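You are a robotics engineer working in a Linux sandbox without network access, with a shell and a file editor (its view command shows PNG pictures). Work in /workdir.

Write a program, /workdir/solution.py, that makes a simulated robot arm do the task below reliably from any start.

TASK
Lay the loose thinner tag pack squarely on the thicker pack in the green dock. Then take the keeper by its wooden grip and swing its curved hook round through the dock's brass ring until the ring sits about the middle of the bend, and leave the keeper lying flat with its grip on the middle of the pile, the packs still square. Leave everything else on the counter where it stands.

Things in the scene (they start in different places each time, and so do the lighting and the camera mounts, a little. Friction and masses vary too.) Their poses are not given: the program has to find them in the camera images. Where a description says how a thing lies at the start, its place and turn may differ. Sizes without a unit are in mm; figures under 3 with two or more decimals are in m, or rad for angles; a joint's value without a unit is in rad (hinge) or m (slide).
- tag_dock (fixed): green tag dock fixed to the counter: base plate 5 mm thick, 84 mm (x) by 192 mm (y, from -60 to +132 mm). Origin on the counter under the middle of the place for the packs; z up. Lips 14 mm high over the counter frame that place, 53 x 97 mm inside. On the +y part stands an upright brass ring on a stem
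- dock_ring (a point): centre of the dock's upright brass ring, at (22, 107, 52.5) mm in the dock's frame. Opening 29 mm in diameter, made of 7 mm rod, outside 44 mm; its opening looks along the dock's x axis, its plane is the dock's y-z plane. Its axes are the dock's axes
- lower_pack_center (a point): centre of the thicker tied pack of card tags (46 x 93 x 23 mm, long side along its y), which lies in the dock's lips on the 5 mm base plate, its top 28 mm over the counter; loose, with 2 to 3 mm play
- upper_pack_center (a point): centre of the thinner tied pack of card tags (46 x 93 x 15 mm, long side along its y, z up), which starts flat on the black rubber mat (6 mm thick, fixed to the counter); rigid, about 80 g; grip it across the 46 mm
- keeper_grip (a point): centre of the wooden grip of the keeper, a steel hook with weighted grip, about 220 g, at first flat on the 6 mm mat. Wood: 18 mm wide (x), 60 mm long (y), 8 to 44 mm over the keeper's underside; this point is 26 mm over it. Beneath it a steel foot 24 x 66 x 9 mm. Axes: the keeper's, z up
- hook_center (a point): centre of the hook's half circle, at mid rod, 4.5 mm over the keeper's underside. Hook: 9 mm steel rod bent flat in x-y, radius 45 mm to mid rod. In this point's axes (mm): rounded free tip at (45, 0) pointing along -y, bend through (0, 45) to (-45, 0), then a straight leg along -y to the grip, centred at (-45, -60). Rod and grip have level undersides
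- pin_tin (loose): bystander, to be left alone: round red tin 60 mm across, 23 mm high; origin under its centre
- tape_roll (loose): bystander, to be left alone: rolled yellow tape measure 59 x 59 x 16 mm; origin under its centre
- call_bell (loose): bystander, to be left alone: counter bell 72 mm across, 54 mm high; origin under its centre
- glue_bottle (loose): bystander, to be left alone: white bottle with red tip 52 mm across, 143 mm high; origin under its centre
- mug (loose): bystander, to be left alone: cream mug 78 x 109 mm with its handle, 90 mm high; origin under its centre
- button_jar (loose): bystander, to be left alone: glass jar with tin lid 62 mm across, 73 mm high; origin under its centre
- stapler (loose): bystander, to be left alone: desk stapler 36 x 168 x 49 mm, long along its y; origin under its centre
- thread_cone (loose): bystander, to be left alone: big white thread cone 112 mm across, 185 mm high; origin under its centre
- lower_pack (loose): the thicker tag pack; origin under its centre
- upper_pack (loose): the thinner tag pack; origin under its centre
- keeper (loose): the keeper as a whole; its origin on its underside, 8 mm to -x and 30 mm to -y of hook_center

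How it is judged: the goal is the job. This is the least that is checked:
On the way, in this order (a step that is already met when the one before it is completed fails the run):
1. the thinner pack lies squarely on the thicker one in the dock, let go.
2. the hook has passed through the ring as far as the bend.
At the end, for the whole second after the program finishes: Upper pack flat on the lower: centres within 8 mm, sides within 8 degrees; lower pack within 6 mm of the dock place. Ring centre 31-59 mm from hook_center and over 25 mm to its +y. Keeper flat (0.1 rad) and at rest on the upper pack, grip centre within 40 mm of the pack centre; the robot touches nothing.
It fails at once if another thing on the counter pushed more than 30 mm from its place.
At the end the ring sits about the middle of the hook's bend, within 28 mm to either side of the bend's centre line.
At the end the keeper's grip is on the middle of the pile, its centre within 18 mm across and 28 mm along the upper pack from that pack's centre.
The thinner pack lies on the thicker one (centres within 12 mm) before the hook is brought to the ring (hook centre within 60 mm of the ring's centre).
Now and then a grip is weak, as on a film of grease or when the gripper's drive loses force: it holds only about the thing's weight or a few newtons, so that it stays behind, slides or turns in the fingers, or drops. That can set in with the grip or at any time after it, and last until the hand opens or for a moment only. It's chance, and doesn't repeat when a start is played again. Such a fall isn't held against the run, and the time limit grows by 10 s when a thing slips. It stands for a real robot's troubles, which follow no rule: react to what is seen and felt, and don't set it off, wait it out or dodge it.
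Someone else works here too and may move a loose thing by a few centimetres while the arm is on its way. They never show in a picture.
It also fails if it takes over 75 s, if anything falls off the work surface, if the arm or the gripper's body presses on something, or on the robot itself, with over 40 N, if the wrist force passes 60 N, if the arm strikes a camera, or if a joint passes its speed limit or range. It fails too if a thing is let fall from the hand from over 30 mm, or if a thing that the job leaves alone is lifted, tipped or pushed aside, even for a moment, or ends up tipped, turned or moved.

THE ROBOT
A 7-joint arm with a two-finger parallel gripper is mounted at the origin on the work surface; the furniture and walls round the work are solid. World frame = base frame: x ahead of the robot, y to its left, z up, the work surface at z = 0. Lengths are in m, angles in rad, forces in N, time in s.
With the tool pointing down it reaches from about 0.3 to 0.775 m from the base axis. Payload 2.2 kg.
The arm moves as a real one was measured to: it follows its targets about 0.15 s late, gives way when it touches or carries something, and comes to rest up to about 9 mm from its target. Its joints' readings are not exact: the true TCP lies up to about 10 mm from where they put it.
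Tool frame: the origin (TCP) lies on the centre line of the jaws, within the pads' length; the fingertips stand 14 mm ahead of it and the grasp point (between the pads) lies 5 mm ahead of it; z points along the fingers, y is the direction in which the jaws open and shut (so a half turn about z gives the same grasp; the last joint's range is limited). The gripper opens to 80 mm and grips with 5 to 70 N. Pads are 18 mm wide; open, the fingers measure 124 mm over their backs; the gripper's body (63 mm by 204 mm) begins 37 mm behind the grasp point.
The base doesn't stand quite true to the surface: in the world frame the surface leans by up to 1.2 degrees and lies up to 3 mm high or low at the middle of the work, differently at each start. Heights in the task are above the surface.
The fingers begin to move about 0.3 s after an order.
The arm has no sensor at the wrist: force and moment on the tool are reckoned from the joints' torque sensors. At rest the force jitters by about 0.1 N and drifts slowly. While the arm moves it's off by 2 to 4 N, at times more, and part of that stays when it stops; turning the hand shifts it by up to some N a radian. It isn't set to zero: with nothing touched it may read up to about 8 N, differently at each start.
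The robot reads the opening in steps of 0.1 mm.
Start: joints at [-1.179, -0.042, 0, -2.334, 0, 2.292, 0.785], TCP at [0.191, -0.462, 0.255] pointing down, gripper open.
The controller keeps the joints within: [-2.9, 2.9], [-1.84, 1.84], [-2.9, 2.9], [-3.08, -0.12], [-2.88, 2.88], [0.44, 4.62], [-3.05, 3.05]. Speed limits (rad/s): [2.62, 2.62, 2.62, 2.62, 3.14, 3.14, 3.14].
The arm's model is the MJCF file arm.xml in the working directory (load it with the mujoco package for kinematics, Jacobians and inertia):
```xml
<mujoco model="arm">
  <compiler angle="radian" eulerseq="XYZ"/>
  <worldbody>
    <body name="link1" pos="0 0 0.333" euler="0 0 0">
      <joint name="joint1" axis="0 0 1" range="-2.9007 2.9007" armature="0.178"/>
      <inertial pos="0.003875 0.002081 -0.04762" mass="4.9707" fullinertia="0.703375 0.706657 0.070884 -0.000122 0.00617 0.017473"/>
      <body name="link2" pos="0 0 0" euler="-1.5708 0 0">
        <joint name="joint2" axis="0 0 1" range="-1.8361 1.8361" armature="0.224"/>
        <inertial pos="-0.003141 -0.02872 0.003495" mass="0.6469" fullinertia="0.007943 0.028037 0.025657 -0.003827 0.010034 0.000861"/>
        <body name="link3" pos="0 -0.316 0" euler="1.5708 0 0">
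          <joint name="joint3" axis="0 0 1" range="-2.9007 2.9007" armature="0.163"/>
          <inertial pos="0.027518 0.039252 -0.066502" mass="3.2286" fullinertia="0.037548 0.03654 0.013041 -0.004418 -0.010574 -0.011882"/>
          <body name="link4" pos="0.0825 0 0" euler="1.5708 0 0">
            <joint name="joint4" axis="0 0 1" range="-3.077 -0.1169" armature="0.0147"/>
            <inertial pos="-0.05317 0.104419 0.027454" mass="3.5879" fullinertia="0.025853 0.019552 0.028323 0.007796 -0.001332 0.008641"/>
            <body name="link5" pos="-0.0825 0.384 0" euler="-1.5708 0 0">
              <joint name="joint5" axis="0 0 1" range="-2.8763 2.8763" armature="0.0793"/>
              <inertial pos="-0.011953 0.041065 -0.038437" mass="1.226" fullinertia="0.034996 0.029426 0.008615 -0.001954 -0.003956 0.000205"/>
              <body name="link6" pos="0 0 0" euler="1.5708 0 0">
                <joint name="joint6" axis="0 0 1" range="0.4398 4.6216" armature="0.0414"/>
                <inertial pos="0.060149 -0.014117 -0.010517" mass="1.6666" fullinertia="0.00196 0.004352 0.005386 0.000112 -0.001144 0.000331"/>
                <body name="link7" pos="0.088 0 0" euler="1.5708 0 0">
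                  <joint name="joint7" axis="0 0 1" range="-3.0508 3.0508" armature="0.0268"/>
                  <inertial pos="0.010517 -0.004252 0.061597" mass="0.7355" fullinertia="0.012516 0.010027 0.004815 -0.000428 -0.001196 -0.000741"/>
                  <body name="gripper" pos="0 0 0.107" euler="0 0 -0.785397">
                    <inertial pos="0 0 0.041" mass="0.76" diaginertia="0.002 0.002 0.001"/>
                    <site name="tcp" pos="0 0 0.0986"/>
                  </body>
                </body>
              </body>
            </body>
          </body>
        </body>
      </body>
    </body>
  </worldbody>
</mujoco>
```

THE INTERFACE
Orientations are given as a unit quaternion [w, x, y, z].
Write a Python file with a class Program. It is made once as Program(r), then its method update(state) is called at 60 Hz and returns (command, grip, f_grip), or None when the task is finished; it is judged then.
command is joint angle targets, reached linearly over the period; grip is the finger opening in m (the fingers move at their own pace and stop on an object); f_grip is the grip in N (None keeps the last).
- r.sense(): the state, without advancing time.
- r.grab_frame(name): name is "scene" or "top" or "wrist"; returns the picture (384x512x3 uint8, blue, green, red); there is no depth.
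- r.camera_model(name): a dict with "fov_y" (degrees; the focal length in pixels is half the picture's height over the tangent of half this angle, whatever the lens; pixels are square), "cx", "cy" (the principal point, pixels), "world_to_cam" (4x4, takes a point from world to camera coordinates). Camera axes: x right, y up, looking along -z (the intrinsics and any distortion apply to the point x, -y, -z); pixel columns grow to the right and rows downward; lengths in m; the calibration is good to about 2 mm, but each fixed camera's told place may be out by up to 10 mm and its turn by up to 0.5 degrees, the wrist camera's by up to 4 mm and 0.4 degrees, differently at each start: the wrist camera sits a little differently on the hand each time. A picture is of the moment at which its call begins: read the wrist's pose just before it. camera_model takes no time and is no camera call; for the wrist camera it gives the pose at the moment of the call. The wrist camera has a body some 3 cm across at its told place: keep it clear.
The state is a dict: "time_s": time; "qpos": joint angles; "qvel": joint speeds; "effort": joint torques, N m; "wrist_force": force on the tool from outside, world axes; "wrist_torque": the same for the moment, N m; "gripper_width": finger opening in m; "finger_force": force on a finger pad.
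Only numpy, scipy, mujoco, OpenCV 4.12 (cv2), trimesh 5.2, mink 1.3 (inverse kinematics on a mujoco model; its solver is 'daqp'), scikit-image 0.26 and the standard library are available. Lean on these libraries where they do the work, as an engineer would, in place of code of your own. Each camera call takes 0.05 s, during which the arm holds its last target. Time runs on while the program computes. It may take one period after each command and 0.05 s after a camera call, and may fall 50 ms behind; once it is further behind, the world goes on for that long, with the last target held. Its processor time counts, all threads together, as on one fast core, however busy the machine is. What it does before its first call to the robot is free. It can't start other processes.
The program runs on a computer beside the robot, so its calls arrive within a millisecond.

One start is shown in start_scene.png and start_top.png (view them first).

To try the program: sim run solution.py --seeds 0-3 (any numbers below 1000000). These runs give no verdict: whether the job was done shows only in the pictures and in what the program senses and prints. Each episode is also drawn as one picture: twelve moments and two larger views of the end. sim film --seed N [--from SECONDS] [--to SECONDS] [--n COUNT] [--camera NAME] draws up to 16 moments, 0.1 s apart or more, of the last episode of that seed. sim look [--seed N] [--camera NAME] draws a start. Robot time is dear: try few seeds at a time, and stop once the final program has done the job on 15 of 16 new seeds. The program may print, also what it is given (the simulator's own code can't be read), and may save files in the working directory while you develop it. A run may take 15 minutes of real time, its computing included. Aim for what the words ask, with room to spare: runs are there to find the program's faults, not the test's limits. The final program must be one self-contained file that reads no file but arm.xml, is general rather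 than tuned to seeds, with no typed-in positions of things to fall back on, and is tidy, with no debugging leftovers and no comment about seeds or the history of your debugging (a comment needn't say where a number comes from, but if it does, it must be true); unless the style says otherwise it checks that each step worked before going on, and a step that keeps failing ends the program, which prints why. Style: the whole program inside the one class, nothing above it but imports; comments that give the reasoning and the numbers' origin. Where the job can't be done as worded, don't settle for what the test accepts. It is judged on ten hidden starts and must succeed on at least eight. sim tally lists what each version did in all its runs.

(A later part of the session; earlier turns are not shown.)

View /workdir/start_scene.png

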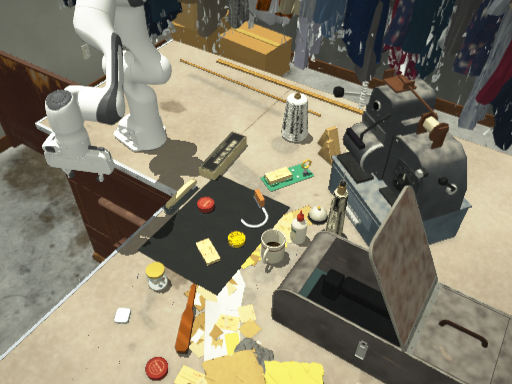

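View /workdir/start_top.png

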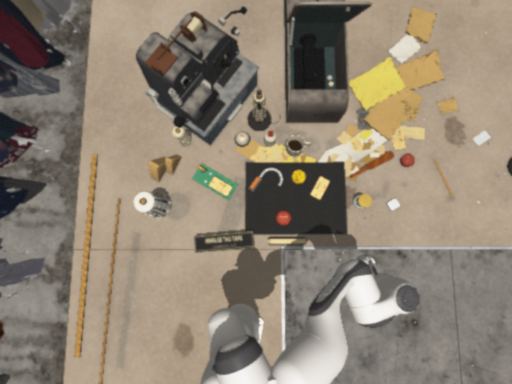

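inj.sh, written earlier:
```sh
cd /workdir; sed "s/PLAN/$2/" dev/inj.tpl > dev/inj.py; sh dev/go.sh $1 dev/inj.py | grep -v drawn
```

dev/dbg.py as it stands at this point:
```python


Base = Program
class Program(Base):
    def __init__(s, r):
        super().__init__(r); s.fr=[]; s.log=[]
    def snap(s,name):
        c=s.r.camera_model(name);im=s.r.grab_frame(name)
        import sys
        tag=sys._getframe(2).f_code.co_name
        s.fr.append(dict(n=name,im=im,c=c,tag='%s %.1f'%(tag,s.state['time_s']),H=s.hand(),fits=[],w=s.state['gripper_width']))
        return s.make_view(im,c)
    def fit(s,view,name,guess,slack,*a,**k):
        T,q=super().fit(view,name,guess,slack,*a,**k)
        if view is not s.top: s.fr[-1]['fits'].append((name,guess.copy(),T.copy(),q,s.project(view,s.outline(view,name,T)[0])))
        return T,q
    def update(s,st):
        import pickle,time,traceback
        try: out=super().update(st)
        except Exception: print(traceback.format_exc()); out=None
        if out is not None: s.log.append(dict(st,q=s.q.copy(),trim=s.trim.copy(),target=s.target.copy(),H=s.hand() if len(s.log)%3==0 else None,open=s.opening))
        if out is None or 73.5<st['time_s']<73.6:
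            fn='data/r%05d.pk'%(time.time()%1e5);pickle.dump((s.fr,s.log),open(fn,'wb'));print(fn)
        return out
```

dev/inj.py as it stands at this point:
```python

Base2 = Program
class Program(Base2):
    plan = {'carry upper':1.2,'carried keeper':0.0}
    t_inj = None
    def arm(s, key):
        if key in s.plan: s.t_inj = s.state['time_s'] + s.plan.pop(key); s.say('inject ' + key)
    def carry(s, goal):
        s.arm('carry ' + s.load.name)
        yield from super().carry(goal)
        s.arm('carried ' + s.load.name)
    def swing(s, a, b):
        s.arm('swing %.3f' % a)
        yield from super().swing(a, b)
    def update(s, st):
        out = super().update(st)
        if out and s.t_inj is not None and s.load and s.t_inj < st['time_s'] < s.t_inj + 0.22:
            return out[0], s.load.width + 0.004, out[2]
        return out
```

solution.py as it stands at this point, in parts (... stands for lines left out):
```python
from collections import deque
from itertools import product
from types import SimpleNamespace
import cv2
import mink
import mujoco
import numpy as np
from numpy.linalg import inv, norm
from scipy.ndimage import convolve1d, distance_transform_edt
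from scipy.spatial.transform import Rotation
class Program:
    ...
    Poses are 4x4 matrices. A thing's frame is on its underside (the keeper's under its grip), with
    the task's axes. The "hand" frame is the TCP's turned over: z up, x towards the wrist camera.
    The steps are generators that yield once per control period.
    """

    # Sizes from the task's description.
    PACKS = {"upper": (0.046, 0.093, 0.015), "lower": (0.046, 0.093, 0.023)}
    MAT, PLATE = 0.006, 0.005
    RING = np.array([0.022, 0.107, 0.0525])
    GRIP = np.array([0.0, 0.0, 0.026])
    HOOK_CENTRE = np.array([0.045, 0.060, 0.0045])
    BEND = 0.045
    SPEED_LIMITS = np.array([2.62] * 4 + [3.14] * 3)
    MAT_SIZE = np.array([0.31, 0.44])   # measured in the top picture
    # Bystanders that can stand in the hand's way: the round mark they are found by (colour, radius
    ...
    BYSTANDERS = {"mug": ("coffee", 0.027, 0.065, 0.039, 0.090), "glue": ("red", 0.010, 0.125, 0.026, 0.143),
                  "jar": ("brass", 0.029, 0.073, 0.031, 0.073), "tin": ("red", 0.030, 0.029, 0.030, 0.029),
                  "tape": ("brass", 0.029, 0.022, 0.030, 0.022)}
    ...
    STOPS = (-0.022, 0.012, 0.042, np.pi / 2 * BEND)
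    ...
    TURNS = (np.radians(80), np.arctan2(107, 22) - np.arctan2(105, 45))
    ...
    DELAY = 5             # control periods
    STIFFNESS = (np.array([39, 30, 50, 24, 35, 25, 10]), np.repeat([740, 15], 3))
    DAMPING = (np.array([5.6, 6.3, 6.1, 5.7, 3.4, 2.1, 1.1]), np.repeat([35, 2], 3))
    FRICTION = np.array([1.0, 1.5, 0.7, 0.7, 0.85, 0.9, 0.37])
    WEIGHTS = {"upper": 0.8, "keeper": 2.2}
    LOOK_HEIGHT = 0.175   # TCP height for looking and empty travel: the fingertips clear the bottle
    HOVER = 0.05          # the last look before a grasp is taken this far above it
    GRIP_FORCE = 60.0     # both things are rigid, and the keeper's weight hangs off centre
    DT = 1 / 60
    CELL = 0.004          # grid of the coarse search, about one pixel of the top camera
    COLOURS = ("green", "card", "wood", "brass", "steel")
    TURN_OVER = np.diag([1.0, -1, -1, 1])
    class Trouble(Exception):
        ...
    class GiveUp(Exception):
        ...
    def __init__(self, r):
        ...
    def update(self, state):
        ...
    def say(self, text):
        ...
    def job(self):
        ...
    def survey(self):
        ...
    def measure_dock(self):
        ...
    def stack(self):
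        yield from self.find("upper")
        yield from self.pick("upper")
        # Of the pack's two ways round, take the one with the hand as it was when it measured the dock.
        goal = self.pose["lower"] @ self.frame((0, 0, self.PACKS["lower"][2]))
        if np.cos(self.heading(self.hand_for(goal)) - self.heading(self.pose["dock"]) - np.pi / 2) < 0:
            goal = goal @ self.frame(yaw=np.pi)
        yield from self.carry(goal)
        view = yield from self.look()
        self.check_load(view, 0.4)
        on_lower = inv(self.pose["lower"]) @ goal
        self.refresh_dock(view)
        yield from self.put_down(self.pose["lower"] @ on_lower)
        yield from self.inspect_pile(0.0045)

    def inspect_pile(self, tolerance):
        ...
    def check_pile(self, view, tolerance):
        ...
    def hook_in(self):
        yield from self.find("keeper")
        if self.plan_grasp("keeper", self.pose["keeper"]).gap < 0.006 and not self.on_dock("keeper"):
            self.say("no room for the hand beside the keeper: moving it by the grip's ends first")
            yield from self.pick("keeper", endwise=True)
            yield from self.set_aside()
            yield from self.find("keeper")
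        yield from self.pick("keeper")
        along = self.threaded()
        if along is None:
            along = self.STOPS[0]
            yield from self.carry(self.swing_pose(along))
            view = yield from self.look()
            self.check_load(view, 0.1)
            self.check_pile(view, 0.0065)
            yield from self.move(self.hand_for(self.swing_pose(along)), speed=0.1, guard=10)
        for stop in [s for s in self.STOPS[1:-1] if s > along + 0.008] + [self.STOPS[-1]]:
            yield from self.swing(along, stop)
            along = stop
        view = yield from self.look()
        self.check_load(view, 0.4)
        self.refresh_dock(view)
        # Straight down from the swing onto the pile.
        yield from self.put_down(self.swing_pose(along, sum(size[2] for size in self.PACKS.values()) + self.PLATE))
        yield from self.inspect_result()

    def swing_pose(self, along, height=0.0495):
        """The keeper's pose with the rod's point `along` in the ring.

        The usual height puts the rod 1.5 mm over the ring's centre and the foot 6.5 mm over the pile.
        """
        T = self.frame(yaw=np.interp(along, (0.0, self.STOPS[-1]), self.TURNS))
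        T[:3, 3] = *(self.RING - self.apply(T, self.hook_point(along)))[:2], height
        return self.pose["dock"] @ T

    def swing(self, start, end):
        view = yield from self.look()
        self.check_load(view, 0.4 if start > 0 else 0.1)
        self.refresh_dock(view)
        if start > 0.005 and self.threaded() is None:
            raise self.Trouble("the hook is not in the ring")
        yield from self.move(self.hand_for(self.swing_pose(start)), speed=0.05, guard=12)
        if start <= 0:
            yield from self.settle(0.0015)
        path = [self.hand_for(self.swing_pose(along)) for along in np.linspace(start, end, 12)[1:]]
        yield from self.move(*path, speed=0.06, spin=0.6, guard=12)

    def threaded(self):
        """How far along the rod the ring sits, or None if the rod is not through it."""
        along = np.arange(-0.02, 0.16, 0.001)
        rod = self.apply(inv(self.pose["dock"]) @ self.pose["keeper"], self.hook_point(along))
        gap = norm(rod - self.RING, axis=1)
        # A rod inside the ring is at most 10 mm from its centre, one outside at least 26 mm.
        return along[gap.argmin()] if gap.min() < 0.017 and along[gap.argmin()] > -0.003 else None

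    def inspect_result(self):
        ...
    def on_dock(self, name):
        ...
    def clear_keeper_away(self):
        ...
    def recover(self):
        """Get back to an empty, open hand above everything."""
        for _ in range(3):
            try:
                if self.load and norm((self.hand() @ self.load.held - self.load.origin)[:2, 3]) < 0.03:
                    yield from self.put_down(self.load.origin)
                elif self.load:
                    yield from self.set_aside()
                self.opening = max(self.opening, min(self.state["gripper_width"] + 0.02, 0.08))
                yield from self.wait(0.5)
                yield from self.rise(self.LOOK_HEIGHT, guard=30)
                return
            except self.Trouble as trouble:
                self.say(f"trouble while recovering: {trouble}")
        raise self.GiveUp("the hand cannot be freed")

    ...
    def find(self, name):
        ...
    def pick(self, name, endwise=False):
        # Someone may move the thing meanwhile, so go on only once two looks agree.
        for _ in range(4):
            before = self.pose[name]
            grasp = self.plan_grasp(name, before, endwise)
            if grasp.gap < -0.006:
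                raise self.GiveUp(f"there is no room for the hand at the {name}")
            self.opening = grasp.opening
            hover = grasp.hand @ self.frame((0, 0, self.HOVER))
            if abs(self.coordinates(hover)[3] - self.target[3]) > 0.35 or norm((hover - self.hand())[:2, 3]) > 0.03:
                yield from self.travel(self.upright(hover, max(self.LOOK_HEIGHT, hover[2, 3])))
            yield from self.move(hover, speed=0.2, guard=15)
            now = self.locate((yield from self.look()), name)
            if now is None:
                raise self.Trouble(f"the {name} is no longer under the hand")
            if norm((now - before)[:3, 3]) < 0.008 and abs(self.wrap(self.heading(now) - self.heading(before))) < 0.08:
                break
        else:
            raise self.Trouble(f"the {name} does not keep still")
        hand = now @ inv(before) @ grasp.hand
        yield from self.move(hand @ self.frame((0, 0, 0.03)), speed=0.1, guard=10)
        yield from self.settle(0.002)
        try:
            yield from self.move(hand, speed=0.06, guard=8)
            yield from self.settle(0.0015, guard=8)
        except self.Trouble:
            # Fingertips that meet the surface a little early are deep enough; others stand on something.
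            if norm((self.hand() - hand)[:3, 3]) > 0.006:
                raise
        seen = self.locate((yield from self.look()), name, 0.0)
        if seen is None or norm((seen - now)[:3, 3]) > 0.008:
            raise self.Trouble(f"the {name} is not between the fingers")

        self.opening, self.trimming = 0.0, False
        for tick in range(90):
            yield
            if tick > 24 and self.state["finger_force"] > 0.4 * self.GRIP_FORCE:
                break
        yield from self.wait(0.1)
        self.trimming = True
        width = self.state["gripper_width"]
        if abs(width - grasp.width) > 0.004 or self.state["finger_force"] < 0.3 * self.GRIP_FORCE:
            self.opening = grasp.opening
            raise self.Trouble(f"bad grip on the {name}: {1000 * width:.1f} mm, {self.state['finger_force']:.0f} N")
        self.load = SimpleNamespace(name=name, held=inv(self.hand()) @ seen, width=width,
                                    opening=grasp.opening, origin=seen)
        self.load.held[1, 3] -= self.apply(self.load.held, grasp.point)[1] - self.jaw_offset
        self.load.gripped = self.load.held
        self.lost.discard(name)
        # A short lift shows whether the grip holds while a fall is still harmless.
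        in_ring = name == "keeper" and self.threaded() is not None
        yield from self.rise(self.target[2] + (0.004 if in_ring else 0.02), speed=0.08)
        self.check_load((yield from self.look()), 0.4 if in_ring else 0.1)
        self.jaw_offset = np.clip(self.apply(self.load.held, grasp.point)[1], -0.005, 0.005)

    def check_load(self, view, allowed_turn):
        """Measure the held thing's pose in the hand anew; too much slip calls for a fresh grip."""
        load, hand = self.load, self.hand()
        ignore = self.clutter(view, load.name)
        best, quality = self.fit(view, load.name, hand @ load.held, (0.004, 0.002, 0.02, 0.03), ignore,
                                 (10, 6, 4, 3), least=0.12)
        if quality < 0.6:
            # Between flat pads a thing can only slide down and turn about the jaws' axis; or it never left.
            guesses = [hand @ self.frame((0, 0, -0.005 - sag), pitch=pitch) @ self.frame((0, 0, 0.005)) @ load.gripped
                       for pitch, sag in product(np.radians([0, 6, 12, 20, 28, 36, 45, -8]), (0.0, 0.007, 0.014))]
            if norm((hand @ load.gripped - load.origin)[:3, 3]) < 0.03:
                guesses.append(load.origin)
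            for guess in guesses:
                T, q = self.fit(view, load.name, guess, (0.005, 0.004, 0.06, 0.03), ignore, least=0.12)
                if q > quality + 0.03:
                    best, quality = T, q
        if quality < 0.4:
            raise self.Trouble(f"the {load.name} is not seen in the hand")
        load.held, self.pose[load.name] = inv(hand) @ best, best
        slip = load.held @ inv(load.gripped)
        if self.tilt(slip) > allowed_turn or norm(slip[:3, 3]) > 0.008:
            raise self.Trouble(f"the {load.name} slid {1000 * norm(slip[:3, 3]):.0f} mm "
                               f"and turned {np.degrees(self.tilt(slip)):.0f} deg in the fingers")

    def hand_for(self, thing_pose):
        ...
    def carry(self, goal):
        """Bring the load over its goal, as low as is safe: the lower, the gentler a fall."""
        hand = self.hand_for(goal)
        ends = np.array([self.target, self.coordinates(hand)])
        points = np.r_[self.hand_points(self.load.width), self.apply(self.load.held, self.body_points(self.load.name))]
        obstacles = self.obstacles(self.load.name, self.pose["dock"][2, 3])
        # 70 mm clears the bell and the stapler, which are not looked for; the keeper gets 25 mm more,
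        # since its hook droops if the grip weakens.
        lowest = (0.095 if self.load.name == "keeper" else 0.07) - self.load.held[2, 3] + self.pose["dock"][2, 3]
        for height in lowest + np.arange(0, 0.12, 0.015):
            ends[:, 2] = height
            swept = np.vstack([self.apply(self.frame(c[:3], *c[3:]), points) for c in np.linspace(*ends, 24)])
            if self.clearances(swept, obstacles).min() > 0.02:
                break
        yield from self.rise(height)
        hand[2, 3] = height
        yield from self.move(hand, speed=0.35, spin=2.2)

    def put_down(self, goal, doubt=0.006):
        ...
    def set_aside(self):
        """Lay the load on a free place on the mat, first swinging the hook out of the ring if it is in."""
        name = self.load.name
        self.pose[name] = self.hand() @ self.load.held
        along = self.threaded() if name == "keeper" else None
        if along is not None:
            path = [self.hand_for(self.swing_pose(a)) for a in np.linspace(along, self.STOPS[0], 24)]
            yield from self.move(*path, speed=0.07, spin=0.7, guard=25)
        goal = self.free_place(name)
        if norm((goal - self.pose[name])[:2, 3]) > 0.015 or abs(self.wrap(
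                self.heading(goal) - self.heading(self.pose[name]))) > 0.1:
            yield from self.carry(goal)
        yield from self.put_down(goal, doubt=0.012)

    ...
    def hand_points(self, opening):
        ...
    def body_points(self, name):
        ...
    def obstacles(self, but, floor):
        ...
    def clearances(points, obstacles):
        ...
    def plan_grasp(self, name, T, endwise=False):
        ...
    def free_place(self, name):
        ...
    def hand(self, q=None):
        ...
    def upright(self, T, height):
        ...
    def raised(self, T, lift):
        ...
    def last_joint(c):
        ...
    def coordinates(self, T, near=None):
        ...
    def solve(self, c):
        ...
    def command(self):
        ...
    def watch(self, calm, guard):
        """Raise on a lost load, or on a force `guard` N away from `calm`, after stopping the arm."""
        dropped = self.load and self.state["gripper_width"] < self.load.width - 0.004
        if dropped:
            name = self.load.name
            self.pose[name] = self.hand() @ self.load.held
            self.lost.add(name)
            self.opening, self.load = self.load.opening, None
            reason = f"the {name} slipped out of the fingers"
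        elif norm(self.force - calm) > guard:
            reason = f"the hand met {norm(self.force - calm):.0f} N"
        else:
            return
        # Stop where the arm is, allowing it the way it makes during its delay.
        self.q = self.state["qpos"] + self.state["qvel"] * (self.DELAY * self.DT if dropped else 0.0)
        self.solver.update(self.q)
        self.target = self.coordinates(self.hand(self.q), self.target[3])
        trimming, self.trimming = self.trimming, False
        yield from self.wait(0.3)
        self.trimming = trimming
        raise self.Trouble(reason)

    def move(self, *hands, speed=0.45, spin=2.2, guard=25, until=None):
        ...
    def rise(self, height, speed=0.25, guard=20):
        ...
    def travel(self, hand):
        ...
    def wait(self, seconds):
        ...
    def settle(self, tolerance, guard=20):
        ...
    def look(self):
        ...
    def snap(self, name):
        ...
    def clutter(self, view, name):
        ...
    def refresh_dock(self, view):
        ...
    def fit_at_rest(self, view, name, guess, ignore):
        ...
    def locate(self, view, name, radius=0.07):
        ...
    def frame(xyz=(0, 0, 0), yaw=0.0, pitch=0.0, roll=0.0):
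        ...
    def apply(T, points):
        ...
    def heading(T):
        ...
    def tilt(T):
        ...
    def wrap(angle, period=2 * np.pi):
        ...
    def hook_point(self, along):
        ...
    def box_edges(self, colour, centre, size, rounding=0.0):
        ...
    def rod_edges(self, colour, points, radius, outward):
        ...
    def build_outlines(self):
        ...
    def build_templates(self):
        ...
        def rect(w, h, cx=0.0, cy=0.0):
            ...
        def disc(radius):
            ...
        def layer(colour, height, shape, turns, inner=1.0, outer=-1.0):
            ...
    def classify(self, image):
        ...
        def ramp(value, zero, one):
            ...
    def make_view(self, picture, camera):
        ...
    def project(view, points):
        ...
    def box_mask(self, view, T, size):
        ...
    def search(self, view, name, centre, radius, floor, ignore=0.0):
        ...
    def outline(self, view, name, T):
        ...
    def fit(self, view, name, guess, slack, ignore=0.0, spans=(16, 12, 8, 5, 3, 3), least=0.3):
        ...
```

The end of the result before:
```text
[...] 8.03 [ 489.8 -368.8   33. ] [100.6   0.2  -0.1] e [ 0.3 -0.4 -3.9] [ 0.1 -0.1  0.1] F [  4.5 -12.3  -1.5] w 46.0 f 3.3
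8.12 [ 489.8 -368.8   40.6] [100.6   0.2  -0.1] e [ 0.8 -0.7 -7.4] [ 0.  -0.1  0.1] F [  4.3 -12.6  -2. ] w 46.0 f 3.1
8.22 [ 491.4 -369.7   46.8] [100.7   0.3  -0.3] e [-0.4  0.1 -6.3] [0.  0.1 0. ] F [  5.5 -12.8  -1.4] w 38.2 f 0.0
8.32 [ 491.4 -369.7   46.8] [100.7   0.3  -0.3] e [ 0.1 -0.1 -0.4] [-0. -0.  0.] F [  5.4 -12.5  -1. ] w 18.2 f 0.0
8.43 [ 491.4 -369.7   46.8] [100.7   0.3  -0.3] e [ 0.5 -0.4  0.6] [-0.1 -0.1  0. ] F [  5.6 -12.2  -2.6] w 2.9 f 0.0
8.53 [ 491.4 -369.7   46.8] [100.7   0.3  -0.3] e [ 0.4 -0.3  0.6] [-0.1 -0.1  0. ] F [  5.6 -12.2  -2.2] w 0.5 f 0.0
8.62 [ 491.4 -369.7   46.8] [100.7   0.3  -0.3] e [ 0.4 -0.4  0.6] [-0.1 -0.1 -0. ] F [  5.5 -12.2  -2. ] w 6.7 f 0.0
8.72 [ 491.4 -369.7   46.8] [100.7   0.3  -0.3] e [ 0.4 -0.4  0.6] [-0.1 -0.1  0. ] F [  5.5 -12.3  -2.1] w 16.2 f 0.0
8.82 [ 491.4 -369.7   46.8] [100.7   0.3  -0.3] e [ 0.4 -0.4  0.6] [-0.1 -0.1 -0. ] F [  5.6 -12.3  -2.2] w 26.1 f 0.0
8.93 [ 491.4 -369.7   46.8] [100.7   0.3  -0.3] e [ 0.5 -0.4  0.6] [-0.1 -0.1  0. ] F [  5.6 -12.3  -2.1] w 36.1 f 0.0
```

```bash
cd /workdir; python - <<'E'
exec(open('dev/ed.py').read())
s=open('dev/head.py').read()
s=rep(s,'    MAT, PLATE = 0.006, 0.005\n','    MAT, PLATE, PILE = 0.006, 0.005, 0.043\n')
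s=cut(s,'        for stop in [s for s in self.STOPS[1:-1]','    def swing_pose','''        yield from self.swing(along, [s for s in self.STOPS[1:-1] if s > along + 0.008] + [self.STOPS[-1]])
        yield from self.put_down(self.swing_pose(self.STOPS[-1], self.PILE))
        yield from self.inspect_result()

''')
s=cut(s,'    def swing(self','    def threaded','''    def swing(self, along, stops):
        """Slide the rod through the ring from stop to stop, in or out, lining it up anew at each."""
        yield from self.line_up(along)
        for stop in stops:
            path = [self.hand_for(self.swing_pose(a)) for a in np.linspace(along, stop, 12)[1:]]
            yield from self.move(*path, speed=0.06, spin=0.6, guard=12)
            along = stop
            yield from self.line_up(along, entering=False)

    def line_up(self, along, entering=True):
        """Look at keeper and dock, and centre the rod's point `along` on the ring."""
        committed = along > -0.005 or not entering
        for second_look in (False, True):
            view, held = (yield from self.look()), self.load.held
            # Once the ring and the pile can bear the keeper, going on is safer than a fresh grip.
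            self.check_load(view, lenient=committed)
            self.refresh_dock(view)
            if second_look and self.stacked:
                self.check_pile(view, 0.007)
            if along > 0.005 and self.threaded() is None:
                raise self.Trouble("the hook is not in the ring")
            foot = self.apply(inv(self.pose["dock"]) @ self.pose["keeper"], self.body_points("keeper")[:6])
            sunk = foot[:, 2].min() < self.PILE + 0.001
            if along > 0 and not sunk:
                self.load.held = held   # a hook that only droops onto the ring would droop again if lifted
            yield from self.move(self.hand_for(self.swing_pose(along)), speed=0.04, spin=0.4, guard=12)
            if not sunk:
                break
            self.say("the keeper had sunk to the pile and was lifted again")
        if not committed:
            yield from self.settle(0.0015)

''')
s=rep(s,'self.check_load(view, 0.4)\n        on_lower','self.check_load(view, lenient=True)\n        on_lower')
s=rep(s,'self.check_load(view, 0.1)','self.check_load(view)')
s=rep(s,'''        yield from self.rise(self.target[2] + (0.004 if in_ring else 0.02), speed=0.08)
        self.check_load((yield from self.look()), 0.4 if in_ring else 0.1)
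''','''        yield from self.rise(self.target[2] + (0.004 if in_ring else 0.02), speed=0.07, guard=12)
        self.check_load((yield from self.look()))
        if self.state["finger_force"] < 0.5 * self.GRIP_FORCE:
            raise self.Trouble(f"the grip on the {name} has weakened to {self.state['finger_force']:.0f} N")
''')
s=rep(s,'def check_load(self, view, allowed_turn):','def check_load(self, view, lenient=False):')
s=rep(s,'[0, 6, 12, 20, 28, 36, 45, -8]','[0, 6, 12, 20, 28, 36, 45, -8, -16, -25]')
s=rep(s,'''        if self.tilt(slip) > allowed_turn or norm(slip[:3, 3]) > 0.008:''','''        if self.tilt(slip) > (0.7 if lenient else 0.1) or norm(slip[:3, 3]) > (0.03 if lenient else 0.007):''')
s=rep(s,'''        yield from self.rise(height)
        hand[2, 3] = height''','''        # Near the ring the load could catch on it, so it rises slowly enough for the guard to act.
        at_ring = self.load.name == "keeper" and self.on_dock("keeper")
        yield from self.rise(height, *((0.06, 10) if at_ring else ()))
        hand[2, 3] = height''')
s=cut(s,'''        self.pose[name] = self.hand() @ self.load.held
        along = ''','        goal = self.free_place','''        self.pose[name] = self.hand() @ self.load.held
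        along = self.threaded() if name == "keeper" else None
        if along is not None:
            yield from self.swing(along, [s for s in self.STOPS[::-1] if s < along - 0.008])
''')
s=rep(s,'''                if self.load and norm((self.hand() @ self.load.held - self.load.origin)[:2, 3]) < 0.03:''','''                if self.load and self.load.fresh:''')
s=rep(s,'origin=seen)','origin=seen, fresh=True)')
s=rep(s,'''        self.jaw_offset = np.clip(''','''        self.load.fresh = False
        self.jaw_offset = np.clip(''')
s=rep(s,'if norm((hand @ load.gripped - load.origin)[:3, 3]) < 0.03:','if load.fresh:')
s=rep(s,'''                yield from self.rise(self.LOOK_HEIGHT, guard=30)''','''                yield from self.rise(min(self.target[2] + 0.03, self.LOOK_HEIGHT), speed=0.07, guard=15)
                yield from self.rise(self.LOOK_HEIGHT)''')
open('dev/head.py','w').write(s)
s=open('dev/dbg.py').read()
s=rep(s,"        if out is None or 73.5<st['time_s']<73.6:\n            fn='data/r%05d.pk'%(time.time()%1e5);pickle.dump((s.fr,s.log),open(fn,'wb'));print(fn)","        if out is None or 73.5<st['time_s']<73.52: s.dump()")
s+='''    def dump(s):
        import pickle,os,time
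        if not hasattr(s,'fn'): s.fn='data/r%05d_%d.pk'%(time.time()%1e5,s.fr[0]['im'].sum()%97);print(s.fn)
        pickle.dump((s.fr,s.log),open(s.fn,'wb'))
    def say(s,t):
        super().say(t)
        if 'recovering' in t: s.dump()
'''
open('dev/dbg.py','w').write(s)
s=open('dev/inj.tpl').read()
s=cut(s,'    def swing','    def update','''    def line_up(s, a, **k):
        yield from super().line_up(a, **k)
        s.arm('swing %.3f' % a)
''')
s=rep(s,"        return out\n","        if out and s.load and s.load.name=='keeper' and s.t_weak is not None and st['time_s']>s.t_weak: return out[0],out[1],WEAK\n        if not s.load and s.t_weak and st['time_s']>s.t_weak: s.t_weak=None\n        return out\n".replace('WEAK','7.0'))
s=rep(s,"    t_inj = None\n","    t_inj = t_weak = None\n")
s=rep(s,"        if key in s.plan:","        if 'weak '+key in s.plan: s.t_weak = s.state['time_s'] + s.plan.pop('weak '+key); s.say('weak ' + key)\n        if key in s.plan:")
open('dev/inj.tpl','w').write(s)
E
sh dev/inj.sh 202 "{'swing 0.012':0.3}"; sh dev/inj.sh 203 "{'weak swing -0.022':0.5}"; sh dev/inj.sh 201 "{'carry keeper':1.3}"
```

```text
seed 202: stopped at 75.00 s: out of time (75.0 s, 1.3 s of it while the program computed)
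  peaks (forces smoothed over 0.04 s; joint_speed as a share of its limit): {'wrist_N': 16.03, 'joint_speed': 0.72}
  printed:
     14.5 s  packs 0.5 mm and 0.1 deg apart
     23.6 s  packs 0.1 mm and 0.1 deg apart
     26.2 s  inject swing 0.012
     33.3 s  trouble: packs 77.0 mm and 5.8 deg apart
     39.7 s  the keeper had sunk to the pile and was lifted again
     60.7 s  packs 0.3 mm and 0.0 deg apart
     68.0 s  packs 0.2 mm and 0.0 deg apart
    data/r24015_59.pk
1 run
seed 203: ran (34.01 s, 1.11 s of it while the program computed)
  peaks (forces smoothed over 0.04 s; joint_speed as a share of its limit): {'wrist_N': 4.99, 'joint_speed': 0.57}; upsets: ['upper_pack was moved 23 mm at 4.0 s']
  printed:
     13.6 s  packs 1.3 mm and 0.3 deg apart
     22.6 s  packs 1.3 mm and 0.3 deg apart
     24.0 s  weak swing -0.022
     31.6 s  packs 0.7 mm and 0.3 deg apart
     32.7 s  ring at [-1.2 45.4  4.8] mm from the hook's centre, grip at [-1.2 -5.4] mm on the pile, keeper leans 0.016 rad
     32.7 s  done
    data/r24067_30.pk
1 run
seed 201: ran (43.81 s, 1.09 s of it while the program computed)
  peaks (forces smoothed over 0.04 s; joint_speed as a share of its limit): {'wrist_N': 4.65, 'joint_speed': 0.62}
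  printed:
     13.8 s  packs 2.3 mm and 0.3 deg apart
     20.4 s  inject carry keeper
     22.7 s  trouble: the keeper slipped out of the fingers
     32.4 s  packs 1.8 mm and 0.2 deg apart
     41.4 s  packs 1.8 mm and 0.3 deg apart
     42.5 s  ring at [-2.2 46.1  4.4] mm from the hook's centre, grip at [-2.8 -4.2] mm on the pile, keeper leans 0.017 rad
     42.5 s  done
    data/r24132_52.pk
1 run
```

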